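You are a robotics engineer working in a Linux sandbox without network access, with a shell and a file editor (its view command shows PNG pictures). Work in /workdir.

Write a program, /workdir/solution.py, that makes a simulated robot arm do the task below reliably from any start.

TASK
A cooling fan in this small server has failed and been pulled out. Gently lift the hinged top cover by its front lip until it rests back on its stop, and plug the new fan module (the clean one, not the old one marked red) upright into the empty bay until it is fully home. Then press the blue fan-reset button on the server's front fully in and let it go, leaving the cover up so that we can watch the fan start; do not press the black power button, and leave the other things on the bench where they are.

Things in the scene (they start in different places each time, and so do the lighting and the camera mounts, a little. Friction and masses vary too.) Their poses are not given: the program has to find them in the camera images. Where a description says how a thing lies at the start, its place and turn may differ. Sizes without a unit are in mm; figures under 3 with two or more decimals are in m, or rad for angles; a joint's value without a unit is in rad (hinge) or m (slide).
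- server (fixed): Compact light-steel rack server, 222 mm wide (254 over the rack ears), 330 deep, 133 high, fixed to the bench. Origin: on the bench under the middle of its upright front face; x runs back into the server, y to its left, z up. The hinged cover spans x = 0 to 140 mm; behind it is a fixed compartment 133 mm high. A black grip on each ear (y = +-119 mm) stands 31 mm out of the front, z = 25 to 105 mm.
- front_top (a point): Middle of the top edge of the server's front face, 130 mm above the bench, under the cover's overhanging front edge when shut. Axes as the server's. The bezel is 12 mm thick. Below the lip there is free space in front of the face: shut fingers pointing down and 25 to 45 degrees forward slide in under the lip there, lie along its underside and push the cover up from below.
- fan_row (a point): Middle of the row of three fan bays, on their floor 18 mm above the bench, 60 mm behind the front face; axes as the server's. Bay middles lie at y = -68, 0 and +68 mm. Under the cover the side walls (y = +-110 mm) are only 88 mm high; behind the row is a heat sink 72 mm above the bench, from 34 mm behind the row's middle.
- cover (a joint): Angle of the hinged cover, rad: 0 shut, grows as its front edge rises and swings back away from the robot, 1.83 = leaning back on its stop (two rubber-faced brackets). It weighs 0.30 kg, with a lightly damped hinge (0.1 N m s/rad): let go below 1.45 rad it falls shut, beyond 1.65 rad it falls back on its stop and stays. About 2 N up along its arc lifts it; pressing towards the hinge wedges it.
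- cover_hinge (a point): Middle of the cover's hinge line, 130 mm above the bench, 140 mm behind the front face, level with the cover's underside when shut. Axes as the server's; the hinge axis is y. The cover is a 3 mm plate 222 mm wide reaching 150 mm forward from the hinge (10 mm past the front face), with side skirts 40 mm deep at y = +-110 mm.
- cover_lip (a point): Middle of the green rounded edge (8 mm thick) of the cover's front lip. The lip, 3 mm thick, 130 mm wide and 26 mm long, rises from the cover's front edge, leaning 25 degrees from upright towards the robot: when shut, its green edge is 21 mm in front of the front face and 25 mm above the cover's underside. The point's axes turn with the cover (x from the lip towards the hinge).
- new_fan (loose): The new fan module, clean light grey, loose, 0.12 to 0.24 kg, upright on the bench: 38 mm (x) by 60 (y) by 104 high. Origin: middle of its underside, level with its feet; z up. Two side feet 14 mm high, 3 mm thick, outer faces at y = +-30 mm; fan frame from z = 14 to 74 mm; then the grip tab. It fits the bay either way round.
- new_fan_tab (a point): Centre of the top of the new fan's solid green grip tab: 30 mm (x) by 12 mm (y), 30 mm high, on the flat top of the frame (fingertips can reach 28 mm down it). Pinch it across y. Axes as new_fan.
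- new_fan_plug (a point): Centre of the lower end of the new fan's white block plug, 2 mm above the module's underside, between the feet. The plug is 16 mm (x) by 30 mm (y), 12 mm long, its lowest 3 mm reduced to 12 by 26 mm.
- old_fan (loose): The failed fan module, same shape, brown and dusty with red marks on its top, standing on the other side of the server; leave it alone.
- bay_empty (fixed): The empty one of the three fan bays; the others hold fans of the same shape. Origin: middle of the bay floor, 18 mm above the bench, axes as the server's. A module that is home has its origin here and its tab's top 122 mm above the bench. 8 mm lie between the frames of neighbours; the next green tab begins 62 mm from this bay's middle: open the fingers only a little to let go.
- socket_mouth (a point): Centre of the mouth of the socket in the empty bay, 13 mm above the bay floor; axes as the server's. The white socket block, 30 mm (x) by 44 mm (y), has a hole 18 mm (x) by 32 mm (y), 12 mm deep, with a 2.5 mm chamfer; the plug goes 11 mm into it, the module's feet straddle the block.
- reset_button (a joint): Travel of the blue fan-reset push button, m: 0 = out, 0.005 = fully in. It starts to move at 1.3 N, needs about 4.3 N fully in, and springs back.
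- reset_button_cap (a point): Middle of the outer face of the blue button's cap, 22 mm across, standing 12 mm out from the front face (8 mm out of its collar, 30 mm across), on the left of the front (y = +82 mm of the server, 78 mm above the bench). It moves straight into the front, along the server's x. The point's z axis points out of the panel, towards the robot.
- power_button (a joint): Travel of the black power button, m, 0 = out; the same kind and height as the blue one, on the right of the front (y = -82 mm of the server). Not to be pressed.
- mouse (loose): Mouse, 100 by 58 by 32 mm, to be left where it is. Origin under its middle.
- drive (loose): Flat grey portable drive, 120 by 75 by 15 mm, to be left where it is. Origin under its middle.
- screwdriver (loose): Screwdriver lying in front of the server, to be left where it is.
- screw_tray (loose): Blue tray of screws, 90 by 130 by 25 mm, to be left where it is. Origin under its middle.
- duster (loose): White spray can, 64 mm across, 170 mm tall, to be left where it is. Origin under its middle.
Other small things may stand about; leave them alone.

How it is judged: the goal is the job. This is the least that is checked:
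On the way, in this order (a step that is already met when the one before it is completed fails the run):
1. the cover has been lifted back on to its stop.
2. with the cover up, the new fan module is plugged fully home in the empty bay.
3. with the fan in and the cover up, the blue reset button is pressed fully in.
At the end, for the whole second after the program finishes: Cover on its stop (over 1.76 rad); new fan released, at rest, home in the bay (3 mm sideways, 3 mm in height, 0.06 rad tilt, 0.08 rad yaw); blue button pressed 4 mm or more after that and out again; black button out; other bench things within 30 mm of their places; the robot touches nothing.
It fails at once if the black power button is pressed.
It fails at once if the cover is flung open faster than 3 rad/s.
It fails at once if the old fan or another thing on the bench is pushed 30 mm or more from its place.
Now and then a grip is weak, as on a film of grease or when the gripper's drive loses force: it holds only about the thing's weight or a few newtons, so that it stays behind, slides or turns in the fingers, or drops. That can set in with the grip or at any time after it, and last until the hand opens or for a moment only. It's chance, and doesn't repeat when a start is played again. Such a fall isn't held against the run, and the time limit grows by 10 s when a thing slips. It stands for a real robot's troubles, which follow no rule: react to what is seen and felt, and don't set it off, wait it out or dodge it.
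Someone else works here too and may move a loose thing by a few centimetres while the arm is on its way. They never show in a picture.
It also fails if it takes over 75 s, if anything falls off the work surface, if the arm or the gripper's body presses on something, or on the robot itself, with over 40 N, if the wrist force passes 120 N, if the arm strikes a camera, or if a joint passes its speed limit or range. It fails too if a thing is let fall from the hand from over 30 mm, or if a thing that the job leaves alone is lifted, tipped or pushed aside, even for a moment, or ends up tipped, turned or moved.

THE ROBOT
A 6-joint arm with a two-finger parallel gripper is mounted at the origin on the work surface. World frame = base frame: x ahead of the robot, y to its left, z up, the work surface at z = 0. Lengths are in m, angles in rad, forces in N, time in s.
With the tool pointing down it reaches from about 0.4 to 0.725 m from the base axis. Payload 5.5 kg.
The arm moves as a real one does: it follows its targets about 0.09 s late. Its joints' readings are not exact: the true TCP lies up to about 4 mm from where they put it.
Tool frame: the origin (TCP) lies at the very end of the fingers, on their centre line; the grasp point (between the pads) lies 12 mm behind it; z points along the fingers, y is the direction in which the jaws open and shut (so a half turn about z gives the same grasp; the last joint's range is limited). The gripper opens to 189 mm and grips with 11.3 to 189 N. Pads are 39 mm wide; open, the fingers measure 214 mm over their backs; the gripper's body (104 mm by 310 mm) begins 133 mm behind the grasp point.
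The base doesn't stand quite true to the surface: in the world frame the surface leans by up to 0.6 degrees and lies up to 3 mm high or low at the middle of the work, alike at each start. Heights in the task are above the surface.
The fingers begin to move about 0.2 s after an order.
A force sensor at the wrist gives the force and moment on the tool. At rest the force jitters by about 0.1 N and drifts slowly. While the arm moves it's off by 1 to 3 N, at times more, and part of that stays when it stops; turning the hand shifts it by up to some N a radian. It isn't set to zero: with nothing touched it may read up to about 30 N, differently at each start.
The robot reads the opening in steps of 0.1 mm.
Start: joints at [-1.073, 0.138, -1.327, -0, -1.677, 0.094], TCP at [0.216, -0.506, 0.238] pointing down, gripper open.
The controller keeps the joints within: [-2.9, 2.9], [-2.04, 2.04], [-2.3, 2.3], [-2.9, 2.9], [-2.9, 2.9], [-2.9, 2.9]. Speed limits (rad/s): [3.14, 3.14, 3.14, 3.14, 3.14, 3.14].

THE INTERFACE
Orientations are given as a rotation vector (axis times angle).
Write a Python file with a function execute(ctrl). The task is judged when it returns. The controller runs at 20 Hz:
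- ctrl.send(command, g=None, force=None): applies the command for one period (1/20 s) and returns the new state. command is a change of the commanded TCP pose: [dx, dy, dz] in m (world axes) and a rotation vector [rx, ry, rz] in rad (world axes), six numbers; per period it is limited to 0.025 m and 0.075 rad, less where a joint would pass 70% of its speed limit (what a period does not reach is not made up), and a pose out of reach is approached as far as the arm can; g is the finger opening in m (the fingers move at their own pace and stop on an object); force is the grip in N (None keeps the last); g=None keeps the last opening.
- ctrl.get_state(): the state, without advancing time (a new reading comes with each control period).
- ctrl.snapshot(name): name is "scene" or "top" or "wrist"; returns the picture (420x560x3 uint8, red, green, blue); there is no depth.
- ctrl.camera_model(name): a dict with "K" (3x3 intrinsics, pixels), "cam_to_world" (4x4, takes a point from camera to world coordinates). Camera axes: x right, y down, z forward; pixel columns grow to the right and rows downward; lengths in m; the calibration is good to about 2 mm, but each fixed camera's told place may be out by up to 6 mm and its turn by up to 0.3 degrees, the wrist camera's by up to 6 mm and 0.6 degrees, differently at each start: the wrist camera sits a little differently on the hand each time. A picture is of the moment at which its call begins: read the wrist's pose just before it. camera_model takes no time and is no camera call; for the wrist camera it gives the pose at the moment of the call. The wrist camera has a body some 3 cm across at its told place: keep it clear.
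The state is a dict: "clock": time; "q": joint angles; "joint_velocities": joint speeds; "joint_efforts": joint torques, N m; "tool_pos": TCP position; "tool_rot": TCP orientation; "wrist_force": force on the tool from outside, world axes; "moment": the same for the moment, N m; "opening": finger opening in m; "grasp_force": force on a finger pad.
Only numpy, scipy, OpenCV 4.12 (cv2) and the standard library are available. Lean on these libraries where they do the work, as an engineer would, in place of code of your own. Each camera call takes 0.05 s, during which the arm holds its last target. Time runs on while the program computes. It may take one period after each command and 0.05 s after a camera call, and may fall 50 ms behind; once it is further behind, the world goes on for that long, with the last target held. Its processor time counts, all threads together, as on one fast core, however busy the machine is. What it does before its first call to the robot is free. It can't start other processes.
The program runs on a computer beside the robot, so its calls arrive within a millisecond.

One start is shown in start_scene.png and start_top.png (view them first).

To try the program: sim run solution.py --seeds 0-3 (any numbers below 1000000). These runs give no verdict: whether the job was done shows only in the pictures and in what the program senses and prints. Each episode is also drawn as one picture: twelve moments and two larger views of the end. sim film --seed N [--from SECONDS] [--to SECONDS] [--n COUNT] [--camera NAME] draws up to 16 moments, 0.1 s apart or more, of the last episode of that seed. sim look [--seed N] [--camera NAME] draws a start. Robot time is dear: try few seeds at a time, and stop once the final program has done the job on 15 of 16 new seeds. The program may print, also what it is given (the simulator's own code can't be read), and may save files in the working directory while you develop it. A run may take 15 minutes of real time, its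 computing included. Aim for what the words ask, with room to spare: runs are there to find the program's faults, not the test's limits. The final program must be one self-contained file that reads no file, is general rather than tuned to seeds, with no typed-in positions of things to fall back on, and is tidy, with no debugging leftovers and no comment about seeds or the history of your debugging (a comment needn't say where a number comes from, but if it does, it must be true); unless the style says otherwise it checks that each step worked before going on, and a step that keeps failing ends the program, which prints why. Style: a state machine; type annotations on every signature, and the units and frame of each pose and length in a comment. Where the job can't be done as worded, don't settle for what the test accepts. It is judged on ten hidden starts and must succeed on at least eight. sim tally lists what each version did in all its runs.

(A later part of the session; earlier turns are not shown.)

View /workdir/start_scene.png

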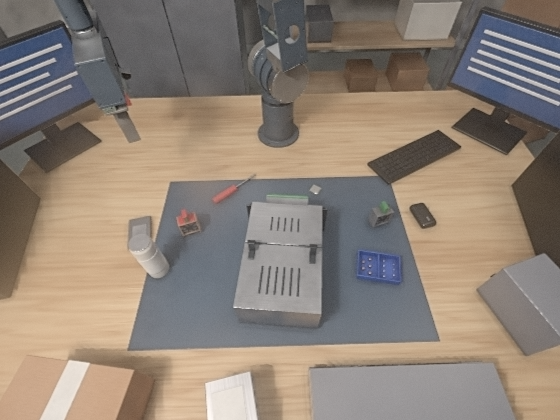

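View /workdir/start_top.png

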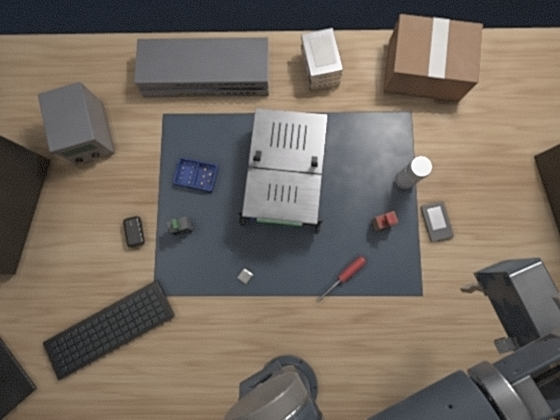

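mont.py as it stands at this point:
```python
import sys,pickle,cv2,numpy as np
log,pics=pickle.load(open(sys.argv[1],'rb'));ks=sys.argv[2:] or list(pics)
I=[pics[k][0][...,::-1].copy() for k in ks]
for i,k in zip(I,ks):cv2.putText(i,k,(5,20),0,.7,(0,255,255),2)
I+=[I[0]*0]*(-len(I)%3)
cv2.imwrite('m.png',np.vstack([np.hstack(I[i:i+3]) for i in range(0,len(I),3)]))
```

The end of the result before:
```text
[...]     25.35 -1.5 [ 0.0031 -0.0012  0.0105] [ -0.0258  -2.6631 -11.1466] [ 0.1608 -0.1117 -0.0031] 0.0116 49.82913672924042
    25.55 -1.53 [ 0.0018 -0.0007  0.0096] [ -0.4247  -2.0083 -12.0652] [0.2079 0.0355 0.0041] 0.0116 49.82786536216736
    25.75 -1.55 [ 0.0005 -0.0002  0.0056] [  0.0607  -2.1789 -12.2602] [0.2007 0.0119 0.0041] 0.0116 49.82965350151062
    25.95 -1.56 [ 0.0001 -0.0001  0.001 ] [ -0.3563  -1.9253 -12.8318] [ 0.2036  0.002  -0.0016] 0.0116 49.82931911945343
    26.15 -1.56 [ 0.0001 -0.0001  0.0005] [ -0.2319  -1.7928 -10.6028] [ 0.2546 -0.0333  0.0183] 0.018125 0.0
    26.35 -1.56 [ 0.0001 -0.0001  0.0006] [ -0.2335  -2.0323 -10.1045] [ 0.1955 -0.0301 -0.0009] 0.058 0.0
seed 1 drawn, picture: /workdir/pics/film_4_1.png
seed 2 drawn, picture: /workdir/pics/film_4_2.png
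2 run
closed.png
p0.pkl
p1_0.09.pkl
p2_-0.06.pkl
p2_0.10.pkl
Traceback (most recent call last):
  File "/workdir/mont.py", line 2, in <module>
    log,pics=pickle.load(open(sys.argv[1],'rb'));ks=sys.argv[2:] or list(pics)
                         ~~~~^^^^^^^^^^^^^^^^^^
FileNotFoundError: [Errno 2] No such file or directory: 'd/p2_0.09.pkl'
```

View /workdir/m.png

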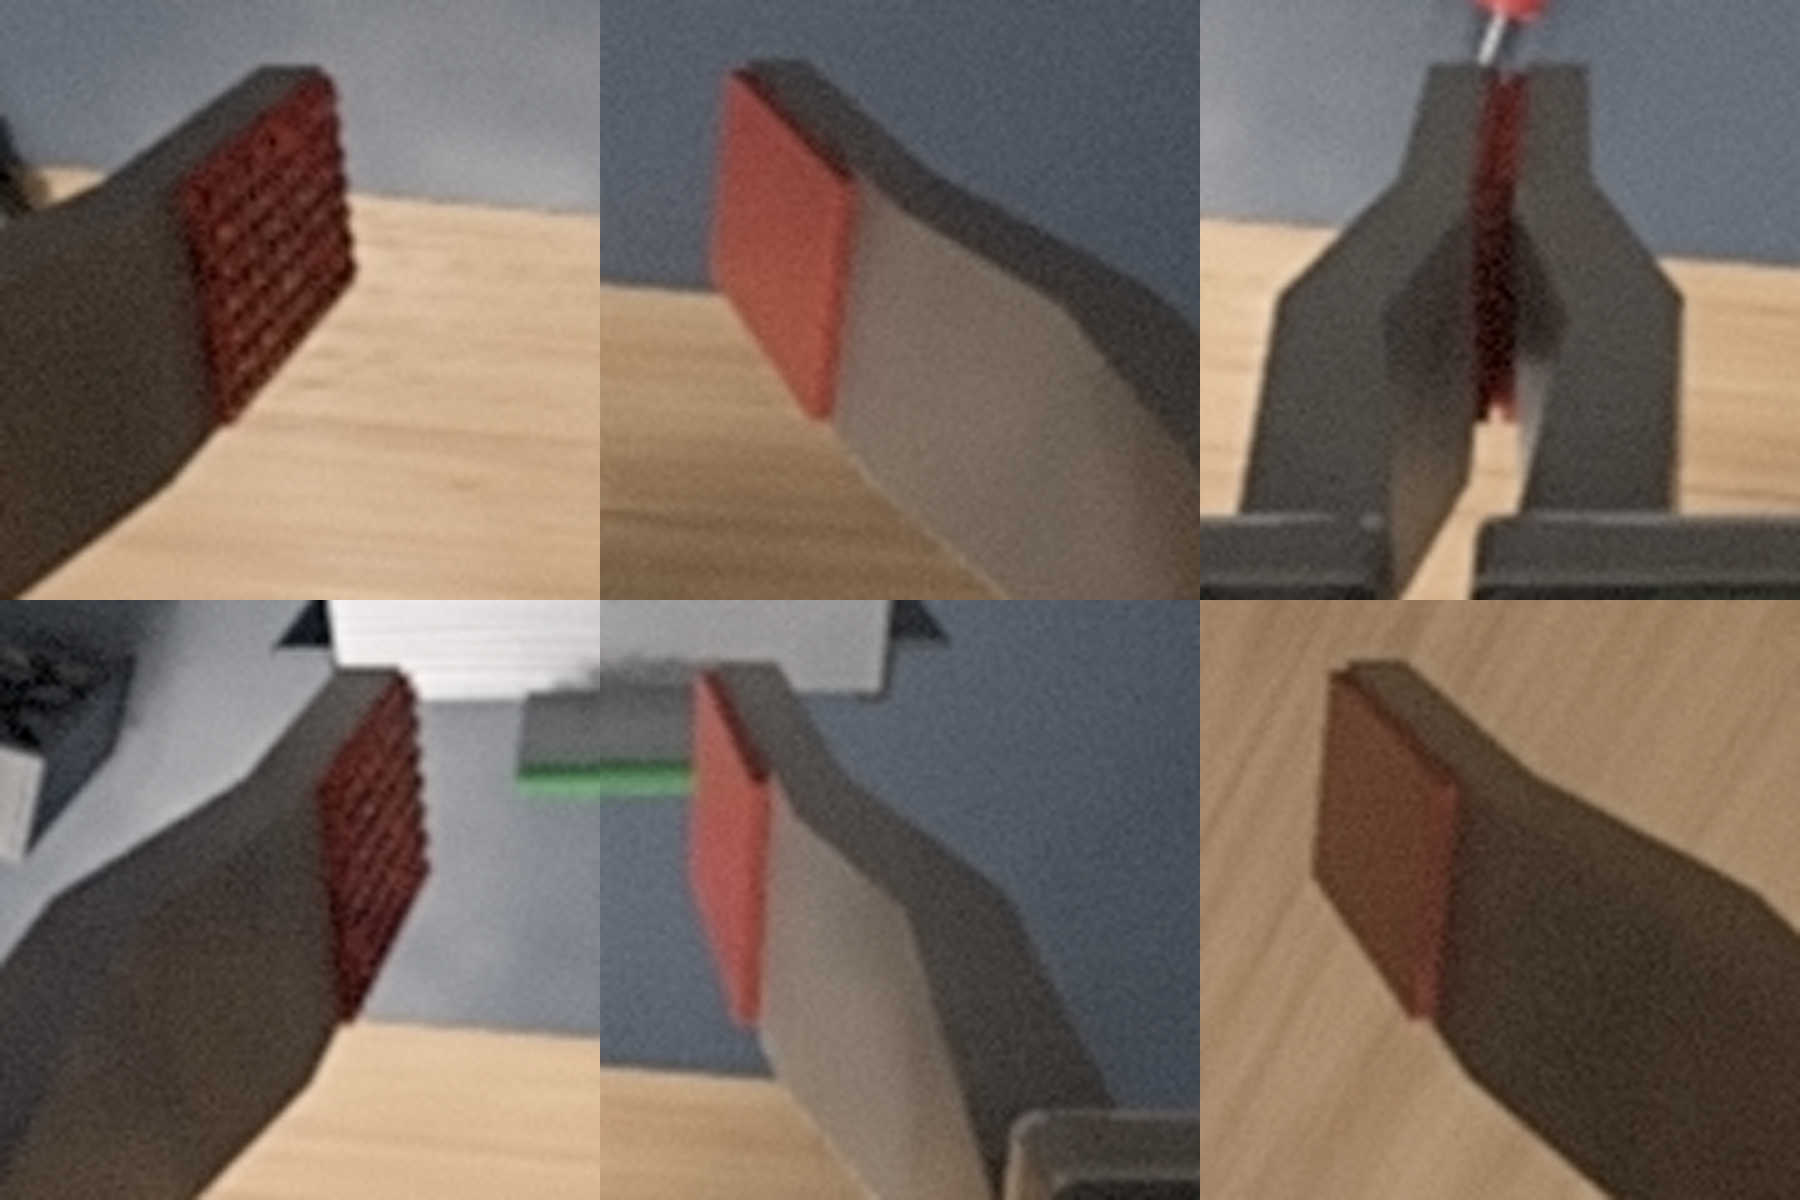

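```bash
cd /workdir; python3 mont.py d/p2_0.10.pkl s_open s_pre s_end b0 b1 b2 btn0 btn f0 f1 f3 f4; cp m.png m1.png;python3 mont.py d/p2_-0.06.pkl s_open s_pre s_end b0 b1 b2 btn0 btn f0 f1 f3 f4; sim film --seed 2 --from 7.9 --to 10.2 --n 12 --camera wrist
```

View /workdir/m1.png

View /workdir/m.png

```text
picture: /workdir/pics/part_0_2.png
```

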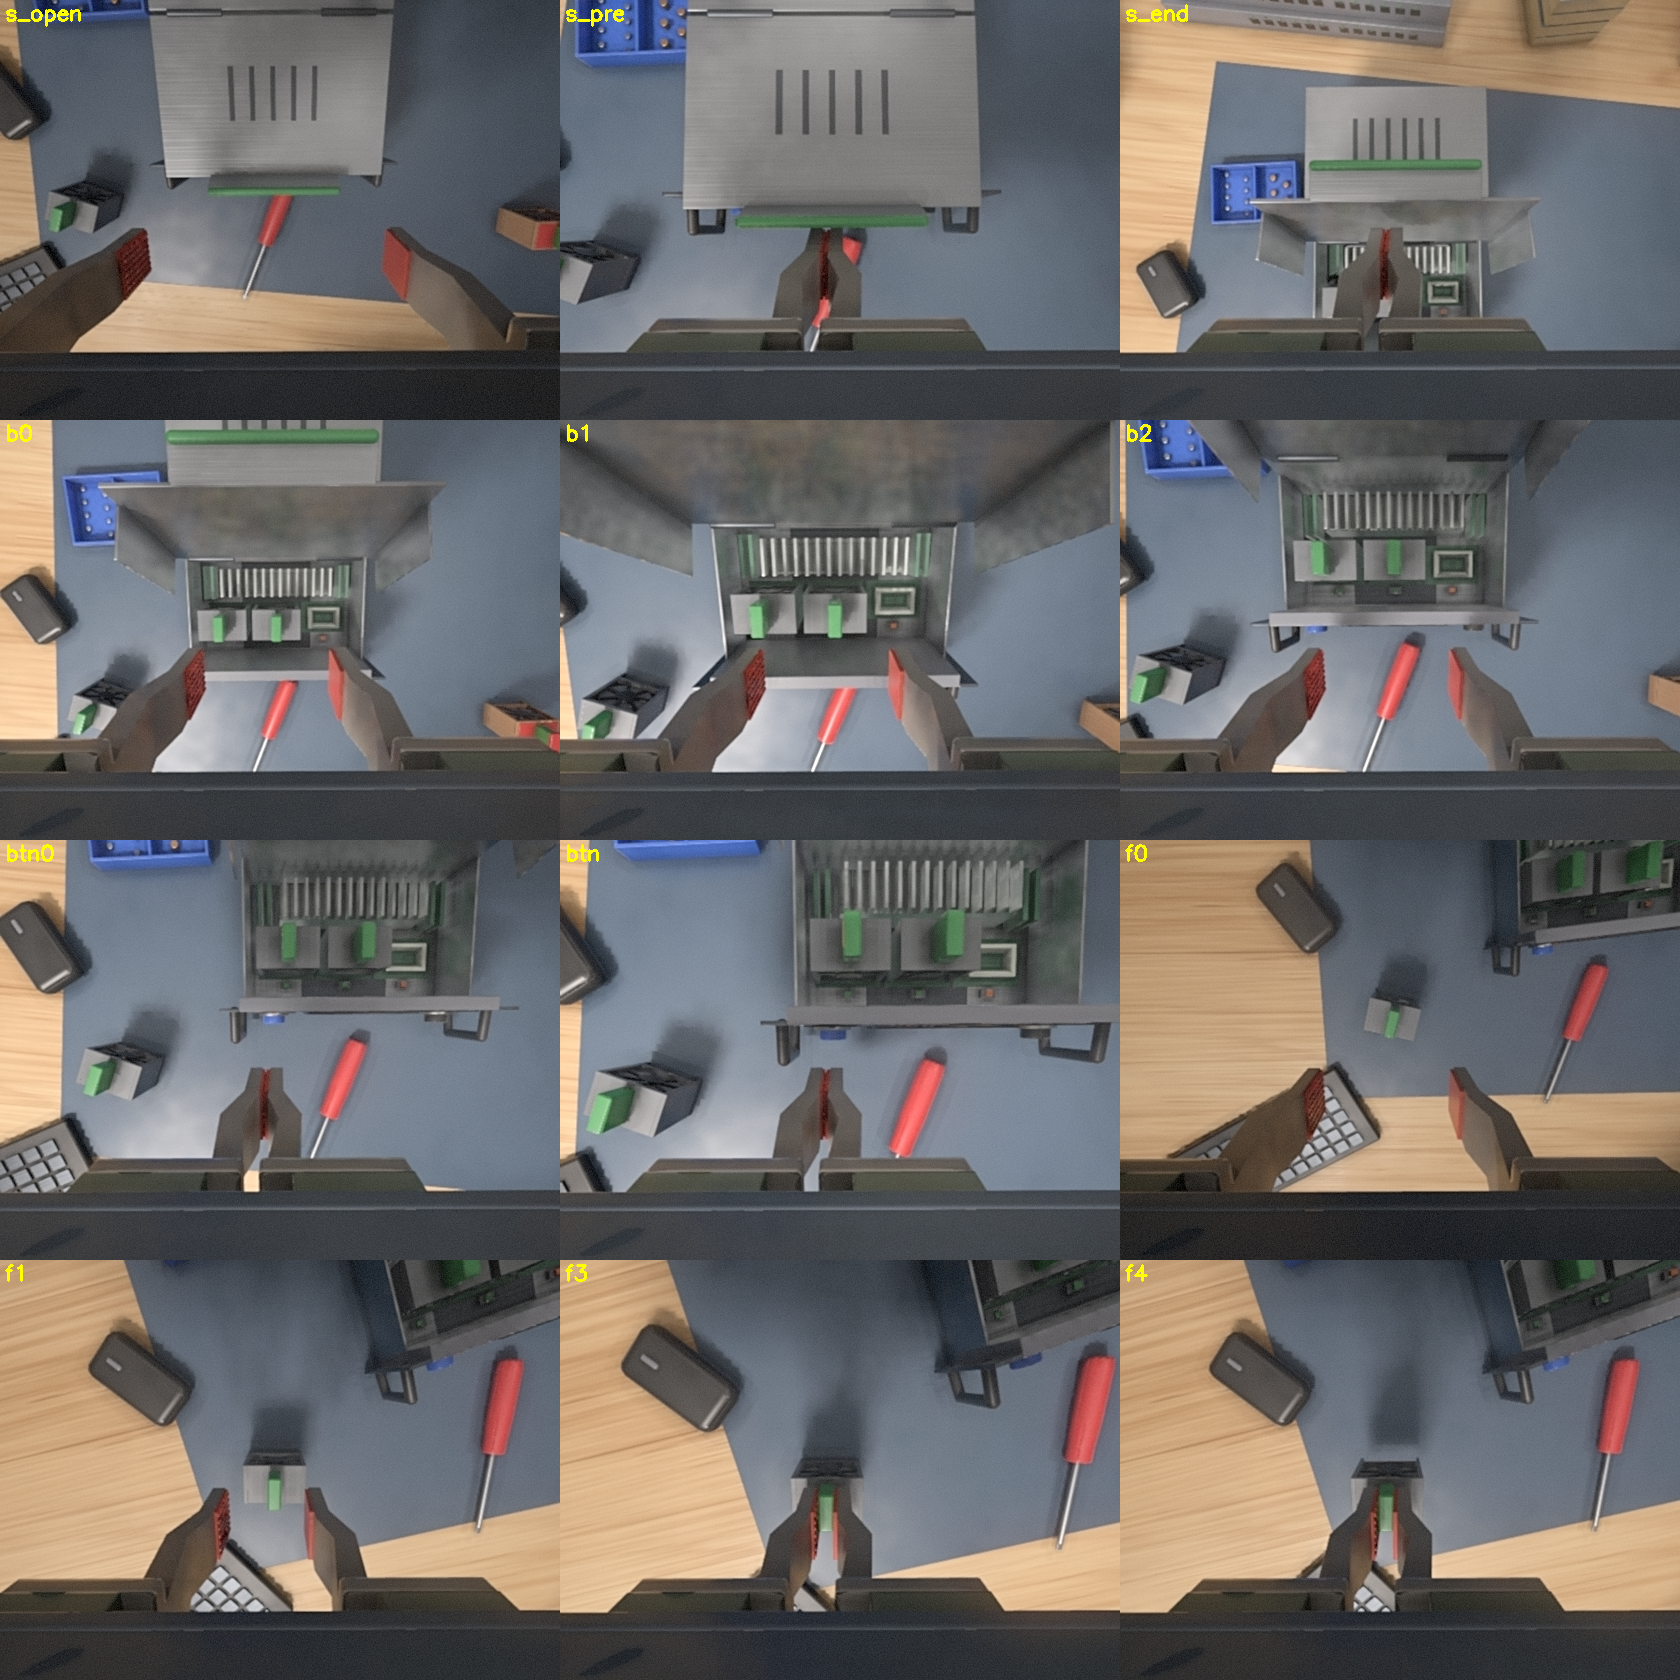

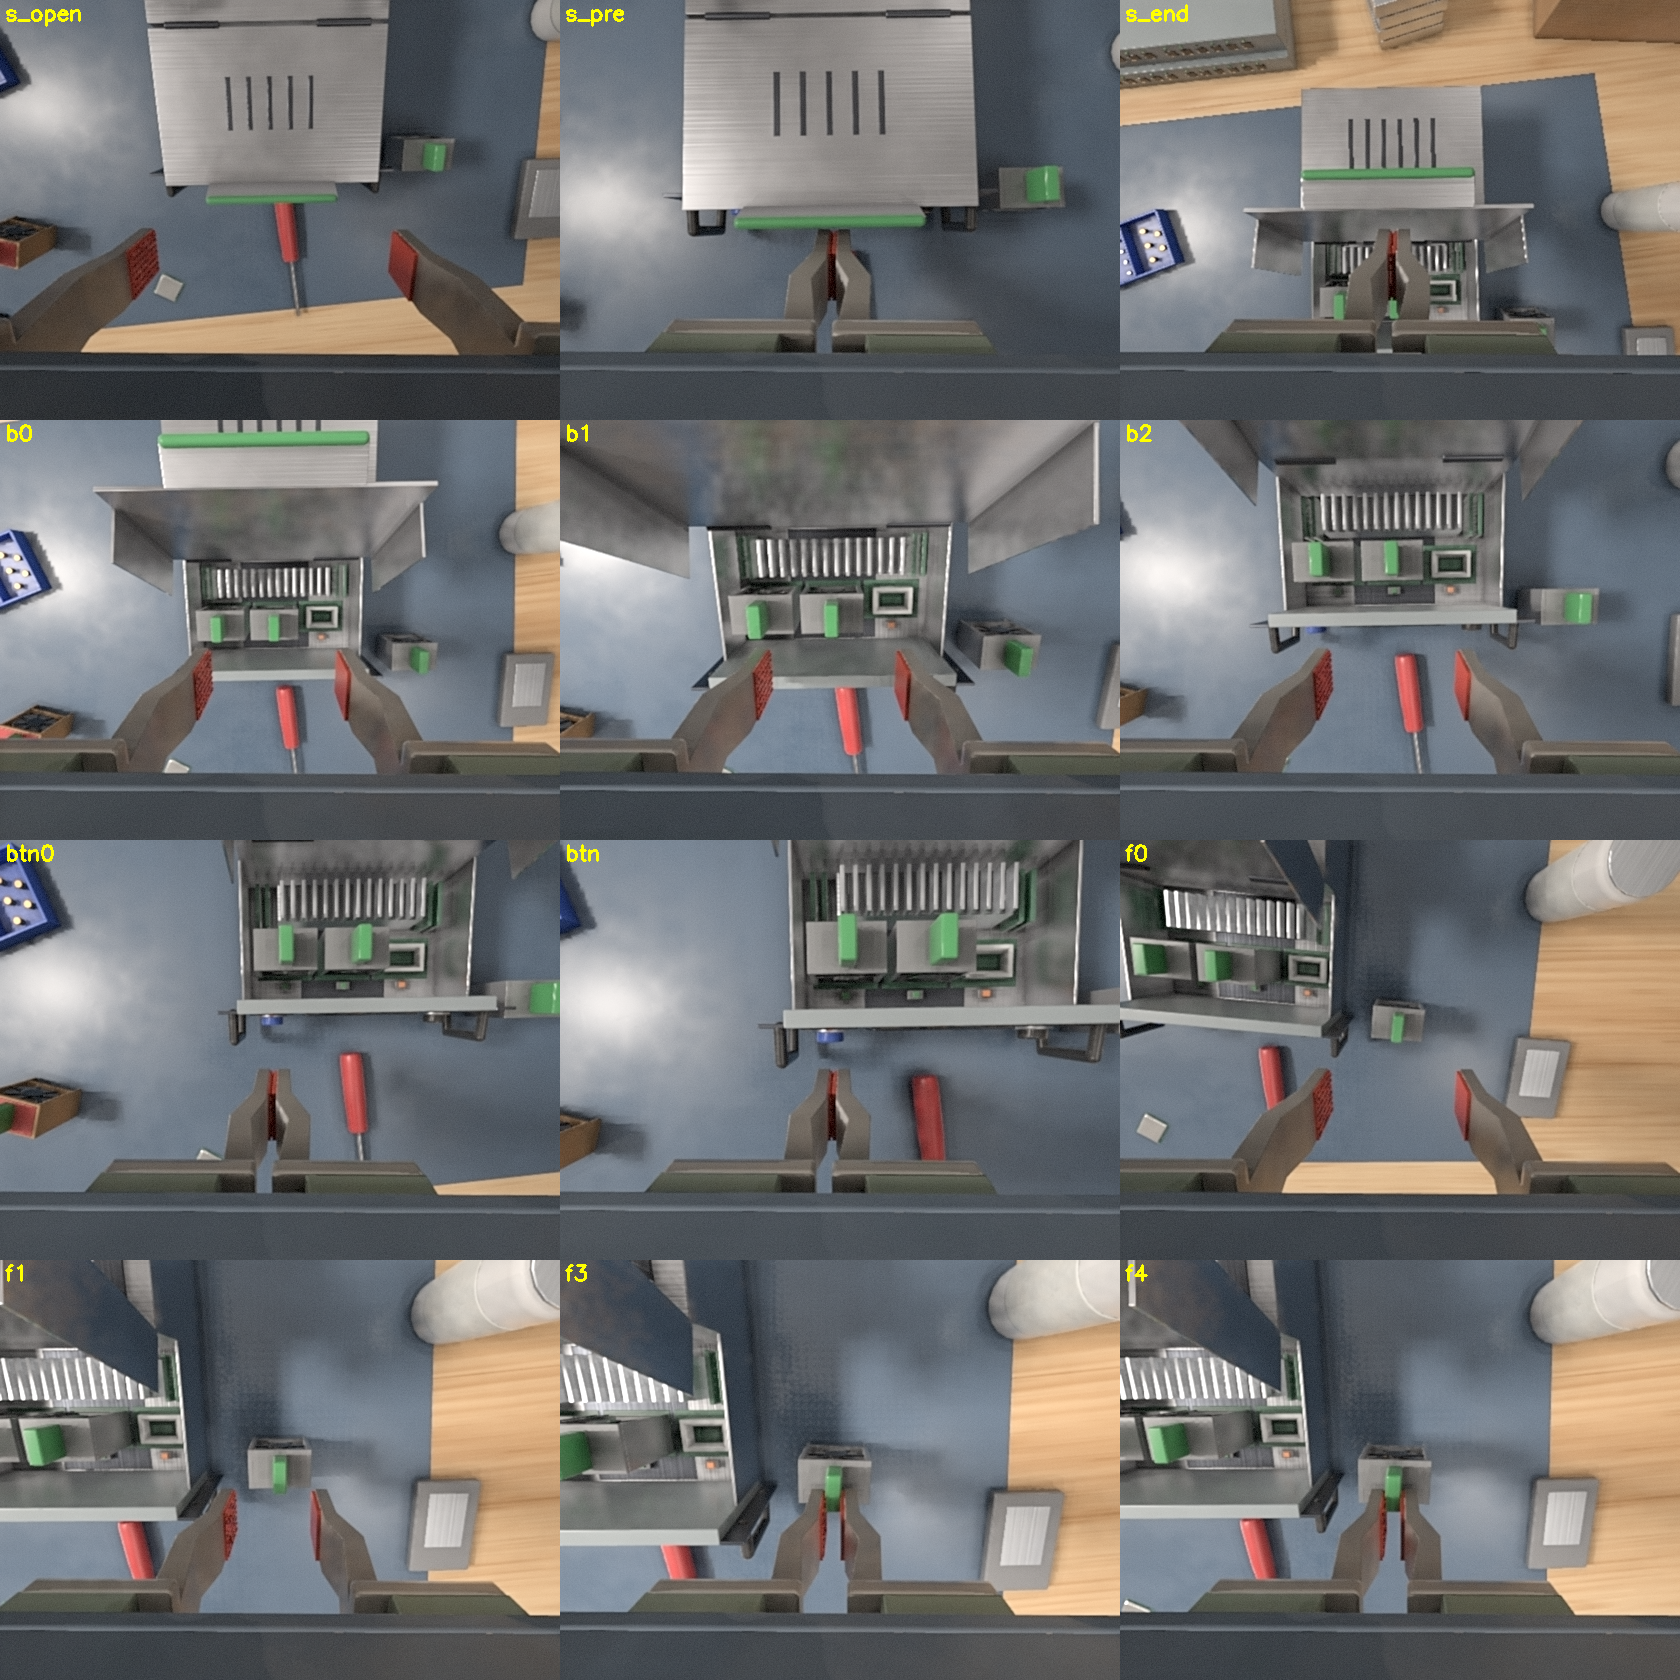

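```bash
cd /workdir; cat > v.py <<'E'
exec(open('lib.py').read())
import itertools
def box(lo,hi): return np.array(list(itertools.product(*zip(lo,hi))),float)
def hd(uv,pts):
    h=uv[cv2.convexHull(uv.astype('f4'),returnPoints=False)[:,0]]
    e=np.roll(h,-1,0)-h;n=np.c_[e[:,1],-e[:,0]]/np.linalg.norm(e,axis=1)[:,None]
    return (pts@n.T-(n*h).sum(1)).max(1)
def proj(K,T,P):
    c=(P-T[:3,3])@T[:3,:3];return (c@K.T)[:,:2]/c[:,2:]
def red(im):
    f=cv2.GaussianBlur(im.astype('f4'),(0,0),.8);return (f[...,0]-f[...,1])/(f[...,0]+f[...,1]+10)
def grn(im):
    f=cv2.GaussianBlur(im.astype('f4'),(0,0),.6);return (f[...,1]-(f[...,0]+f[...,2])/2)/(f[...,1]+40)
def outline(sc,uv,m,frac,base=0):
    lo=np.maximum(uv.min(0)-m,0).astype(int);hi=(uv.max(0)+m).astype(int)
    c=cv2.resize(sc[lo[1]:hi[1],lo[0]:hi[0]],None,fx=4,fy=4,interpolation=cv2.INTER_CUBIC)
    k=np.zeros(c.shape,'u1');cv2.fillConvexPoly(k,cv2.convexHull(((uv-lo)*4).astype('i4')),1)
    pk=np.percentile(c[k>0],70)
    cs,_=cv2.findContours((c>base+(pk-base)*frac).astype('u1'),cv2.RETR_EXTERNAL,cv2.CHAIN_APPROX_NONE)
    c=max(cs,key=cv2.contourArea)[:,0];return (c[::max(1,len(c)//100)]+.5)/4-.5+lo
def pose(s):
    T=np.eye(4);T[:3,:3]=R.from_rotvec(s['tool_rot']).as_matrix();T[:3,3]=s['tool_pos'];return T
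def delta(x):
    T=np.eye(4);T[:3,:3]=R.from_rotvec(x[3:6]).as_matrix();T[:3,3]=x[:3];return T
def cal(pl,free=False):
    D=[]
    pad=lambda s,o,w=.0178,l=.047,t=.003:box((-w,s*o/2,-.001-l),(w,s*(o/2+t),-.001))
    for im,m,st in pl:
        M=np.linalg.inv(pose(st))@m['cam_to_world'];sc=red(im)
        for s in(1,-1):D.append((m['K'],M,s,st['opening'],outline(sc,proj(m['K'],M,pad(s,st['opening'])),14,.5,.07)))
    def f(x):
        return np.concatenate([hd(proj(K,delta(x)@M,pad(s,o,*(x[7:] if free else ()))),c)-x[6] for K,M,s,o,c in D]+[x[3:6]/.002])
    x0=np.r_[np.zeros(7),[.0178,.047,.003] if free else []]
    r=least_squares(f,x0,loss='soft_l1',f_scale=.5,x_scale='jac');return r.x,np.abs(r.fun).mean(),D
if __name__=='__main__':
  o=[]
  for fn in('p1_0.09','p2_0.10','p2_-0.06'):
    log,pics=pickle.load(open(f'd/{fn}.pkl','rb'))
    for k in('w0','s_open','b0','b1','b2','f0'):
        x,e,D=cal([pics[k]]);print(fn,k,np.round(x[:3]*1e3,1),np.degrees(x[3:6]).round(2),x[6].round(2),e.round(2))
        if k in('w0','s_open'):
            im=cv2.resize(pics[k][0][...,::-1],None,fx=4,fy=4,interpolation=cv2.INTER_CUBIC)
            for K,M,s,op,c in D:
                for p in c:cv2.circle(im,tuple(((p+.5)*4).astype(int)),1,(0,255,0),-1)
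            o.append(np.hstack([im[860:1240,400:700],im[860:1240,1480:1780]]))
    x,e,D=cal([pics[k] for k in('s_open','b0','b1','b2','f0')],True);print(np.round(x*1e3,1),e)
  cv2.imwrite('m.png',np.vstack([np.hstack(o[0::2]),np.hstack(o[1::2])]))
E
python3 v.py
```

View /workdir/m.png

```text
p1_0.09 w0 [1.8 3.  4. ] [-1.94  0.   -1.18] -0.18 0.77
p1_0.09 s_open [2.  4.3 2.8] [-0.65  0.02 -0.3 ] -0.93 0.36
p1_0.09 b0 [1.5 4.2 4.7] [-0.62  0.   -0.39] -0.9 0.31
p1_0.09 b1 [2.  4.5 3.5] [-0.76  0.02 -0.43] -1.02 0.35
p1_0.09 b2 [2.1 4.3 3.5] [-0.65  0.01 -0.61] -1.13 0.34
p1_0.09 f0 [1.5 4.3 4.8] [-0.55  0.01 -0.63] -0.52 0.34
[    2.7     4.4     3.2    -9.7    -0.2    -6.4 -1187.5    17.8    44.8     4. ] 0.384267310997139
p2_0.10 w0 [1.8 3.  4. ] [-1.94  0.   -1.18] -0.18 0.77
p2_0.10 s_open [2.1 4.2 2.7] [-0.76  0.02 -0.35] -1.12 0.38
p2_0.10 b0 [2.  4.3 2.6] [-0.68  0.02 -0.7 ] -0.77 0.39
p2_0.10 b1 [2.  4.3 2.6] [-0.57  0.02 -0.77] -0.74 0.42
p2_0.10 b2 [1.9 4.3 2.8] [-0.71  0.01 -0.46] -0.99 0.3
p2_0.10 f0 [1.3 4.1 4.8] [-0.48  0.   -0.7 ] -0.61 0.33
[   2.2    4.3    4.2   -9.7    0.1   -7.2 -626.3   17.3   43.9    3.5] 0.39437865608490974
p2_-0.06 w0 [ 3.4 -1.2  0.7] [-0.11  0.02 -0.65] -0.86 0.47
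p2_-0.06 s_open [ 3.8 -1.3  0.7] [-0.02  0.03 -0.41] -1.24 0.26
p2_-0.06 b0 [ 3.6 -1.2  0.9] [ 0.02  0.03 -0.49] -1.1 0.31
p2_-0.06 b1 [ 3.8 -1.2  0.8] [-0.01  0.02 -0.37] -1.11 0.28
p2_-0.06 b2 [ 3.7 -1.   0.4] [-0.11  0.01 -0.41] -1.15 0.22
p2_-0.06 f0 [ 3.3 -1.1  0.9] [-0.    0.02 -0.17] -1.12 0.17
[   3.9   -1.2    1.9    0.6    4.    -7.1 -886.6   17.5   44.7    3.2] 0.23349943826601668
```

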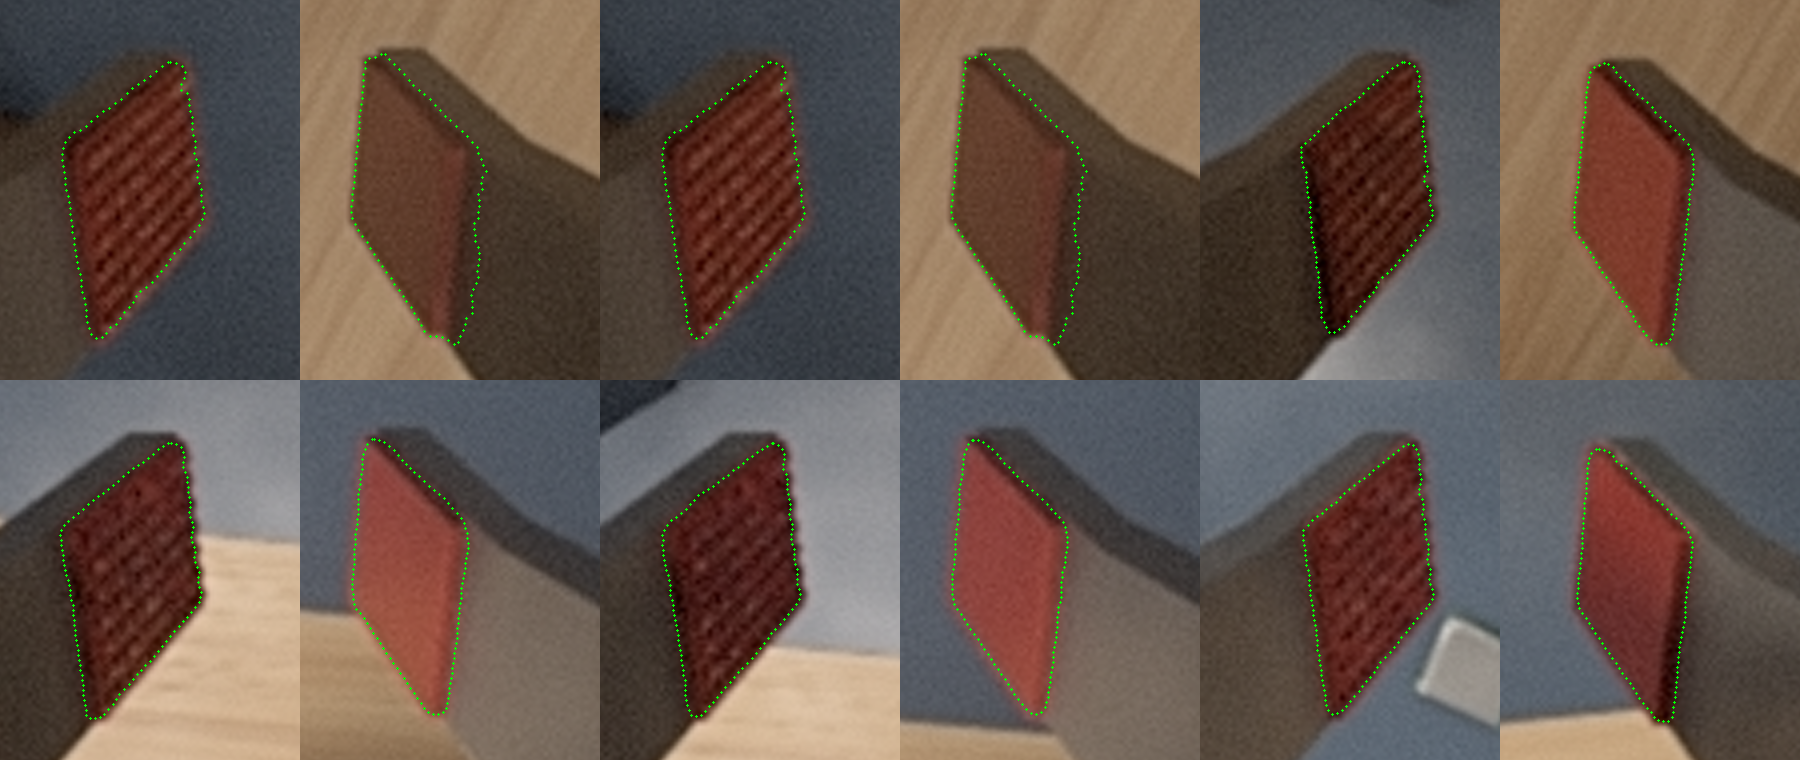

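```bash
cd /workdir; cat > v2.py <<'E'
from v import *
def calt(pl):
    D=[];pad=lambda s,o:box((-.0175,s*o/2,-.046),(.0175,s*(o/2+.0033),-.0015))
    for im,m,st in pl:
        M=np.linalg.inv(pose(st))@m['cam_to_world'];sc=red(im)
        for s in(1,-1):D.append((m['K'],M,pad(s,st['opening']),outline(sc,proj(m['K'],M,pad(s,st['opening'])),14,.5,.07)))
    r=least_squares(lambda x:np.concatenate([hd(proj(K,M,P-x[:3]),c)-x[3] for K,M,P,c in D]),np.zeros(4),loss='soft_l1',f_scale=.5,x_scale='jac');return r.x[:3]
def cam(p,d):
    T=p[1]['cam_to_world'].copy();T[:3,3]+=pose(p[2])[:3,:3]@d;return p[1]['K'],T
def place(x,P): return R.from_euler('z',x[3]).apply(P)+x[:3]
sph=np.array([v/np.linalg.norm(v) for v in box((-1,)*3,(1,)*3).tolist()+list(itertools.product((-1,0,1),repeat=3)) if np.any(v)])
lip=lambda c:np.vstack([sph*.004+c+(0,s*.065,0) for s in(1,-1)])
tab=box((-.015,-.006,.074),(.015,.006,.104))
def fit(pl,d,parts,x0,sz=.01,sy=1,draw=None):
    D=[]
    for p in pl:
        K,T=cam(p,d);sc=grn(p[0])
        for P in parts:D.append((K,T,P,outline(sc,proj(K,T,place(x0,P)),12,.45)))
    r=least_squares(lambda x:np.concatenate([hd(proj(K,T,place(x,P)),c)-x[4] for K,T,P,c in D]+[[(x[2]-x0[2])/sz*4,(x[3]-x0[3])/sy*4]]),np.r_[x0[:4],0],loss='soft_l1',f_scale=.5,x_scale='jac')
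    if draw is not None:
        K,T,P,c=D[-1];im=cv2.resize(p[0][...,::-1],None,fx=6,fy=6,interpolation=cv2.INTER_CUBIC)
        for q in c:cv2.circle(im,tuple(((q+.5)*6).astype(int)),1,(0,0,255),-1)
        cv2.polylines(im,[cv2.convexHull(((proj(K,T,place(r.x,P))+.5)*6).astype('i4'))],1,(255,0,255))
        if len(parts)>1:
          for b in(box((.045,-.09,.031),(.075,-.046,.031)),box((.051,-.084,.031),(.069,-.052,.031))):cv2.polylines(im,[cv2.convexHull(((proj(K,T,place(r.x,b))+.5)*6).astype('i4'))],1,(0,255,255))
        u,v=(c.mean(0)*6).astype(int);draw.append(im[v-200:v+200,u-100:u+500])
    return r.x,np.abs(r.fun).mean()
if __name__=='__main__':
  o=[]
  for fn,x0,F in(('p2_0.10',[.49,.096,0,.112],[.398,.342,0,-.22]),('p2_-0.06',[.517,-.057,0,-.11],[.52,-.245,0,-.1])):
    log,pics=pickle.load(open(f'd/{fn}.pkl','rb'));d=calt([pics['s_open']]);print(d,calt([pics['b1']]))
    def show(n,ks,*a,**k):
        x,e=fit([pics[k] for k in ks],d,*a,**k);print(n,ks,(x[:3]*1e3).round(1),np.degrees(x[3]).round(2),x[4].round(2),e.round(2))
    for ks in(['s_open'],['s_tilt'],['s_pre'],['s_open','s_tilt']):show('lip',ks,[lip(np.array([-.021,0,.155]))],x0)
    for ks in(['s_end'],['b0']):show('lipup',ks,[lip(np.array([.205,0,.279]))],x0)
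    for ks in(['b0'],['b1'],['b2'],['btn0'],['btn'],['b0','b1'],['b1','b2'],['b1','b2','btn0']):show('tabs',ks,[tab+(.06,y,.018) for y in(.068,0)],x0,draw=o if ks in(['b1'],['b2']) else None)
    for ks in(['f0'],['f1'],['f2'],['f0','f1'],['b2']):show('fan',ks,[tab],F,sz=.002,draw=o if ks==['f1'] else None)
  cv2.imwrite('m.png',np.vstack([np.hstack(o[:3]),np.hstack(o[3:])]))
E
python3 v2.py
```

View /workdir/m.png

```text
[0.0021 0.0044 0.0036] [0.0022 0.0042 0.0031]
lip ['s_open'] [492.7  95.3   0. ] 6.7 0.48 0.31
lip ['s_tilt'] [492.5  95.3   0. ] 7.01 0.26 0.27
lip ['s_pre'] [492.5  93.9  -0. ] 6.72 0.06 0.32
lip ['s_open', 's_tilt'] [492.6  95.2  -0.5] 6.85 0.38 0.33
lipup ['s_end'] [491.8  91.2   0. ] 6.72 0.11 0.25
lipup ['b0'] [493.5  93.1  -0. ] 6.63 0.1 0.28
tabs ['b0'] [492.1  90.1   2.1] 6.48 -0.02 0.83
tabs ['b1'] [491.9  89.8   0.6] 6.34 -0.03 1.1
tabs ['b2'] [493.8  90.1   0.1] 7.03 0.0 0.96
tabs ['btn0'] [493.6  90.8  -0.8] 7.2 -0.11 0.66
tabs ['btn'] [493.9  90.1  -2.7] 6.69 -0.33 0.96
tabs ['b0', 'b1'] [492.1  89.9   1.1] 6.48 0.02 0.95
tabs ['b1', 'b2'] [493.1  89.5   3.2] 6.83 -0.15 1.08
tabs ['b1', 'b2', 'btn0'] [493.4  90.3  -1.1] 7.14 -0.14 1.09
fan ['f0'] [398.8 338.4  -0.1] -14.53 0.17 0.6
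fan ['f1'] [399.6 337.   -0.2] -12.3 0.11 0.74
fan ['f2'] [400.7 336.1  -0.2] -14.06 0.11 0.64
fan ['f0', 'f1'] [396.4 338.3 -11.5] -14.43 0.35 0.7
fan ['b2'] [398.5 337.1   0. ] -15.48 -1.14 0.28
[ 0.0039 -0.0011  0.0014] [ 0.004  -0.0011  0.0013]
lip ['s_open'] [521.3 -50.9   0. ] -5.45 0.51 0.32
lip ['s_tilt'] [519.6 -59.7   0. ] -5.66 0.48 0.24
lip ['s_pre'] [519.3 -59.5   0. ] -5.57 0.24 0.22
lip ['s_open', 's_tilt'] [520.7 -51.7  -2.4] -5.57 0.53 0.3
lipup ['s_end'] [512.6 -59.    0. ] -5.43 0.47 0.3
lipup ['b0'] [520.6 -60.1   0. ] -5.6 0.14 0.31
tabs ['b0'] [519.6 -55.7   1.1] -5.63 -0.14 0.51
tabs ['b1'] [519.1 -55.6  -0.7] -5.54 -0.34 0.79
tabs ['b2'] [521.3 -56.7   0.6] -4.97 -0.08 0.55
tabs ['btn0'] [521.3 -56.   -1.2] -4.72 -0.03 0.71
tabs ['btn'] [520.2 -55.2  -1.4] -5.52 -0.37 0.87
tabs ['b0', 'b1'] [519.3 -55.6  -0.2] -5.61 -0.19 0.65
tabs ['b1', 'b2'] [520.8 -56.8   2. ] -5.03 -0.21 0.71
tabs ['b1', 'b2', 'btn0'] [521.  -56.3  -1.1] -4.84 -0.1 0.81
fan ['f0'] [ 510.8 -244.5   -0.1] -6.63 0.64 0.66
fan ['f1'] [ 529.3 -253.5   -0.2] -5.78 1.62 0.77
fan ['f2'] [ 529.6 -253.4   -0.3] -5.74 1.29 0.81
fan ['f0', 'f1'] [ 520.5 -248.9   -0.3] -22.02 1.84 3.0
fan ['b2'] [ 512.8 -242.1    0. ] -5.09 -0.29 0.26
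```

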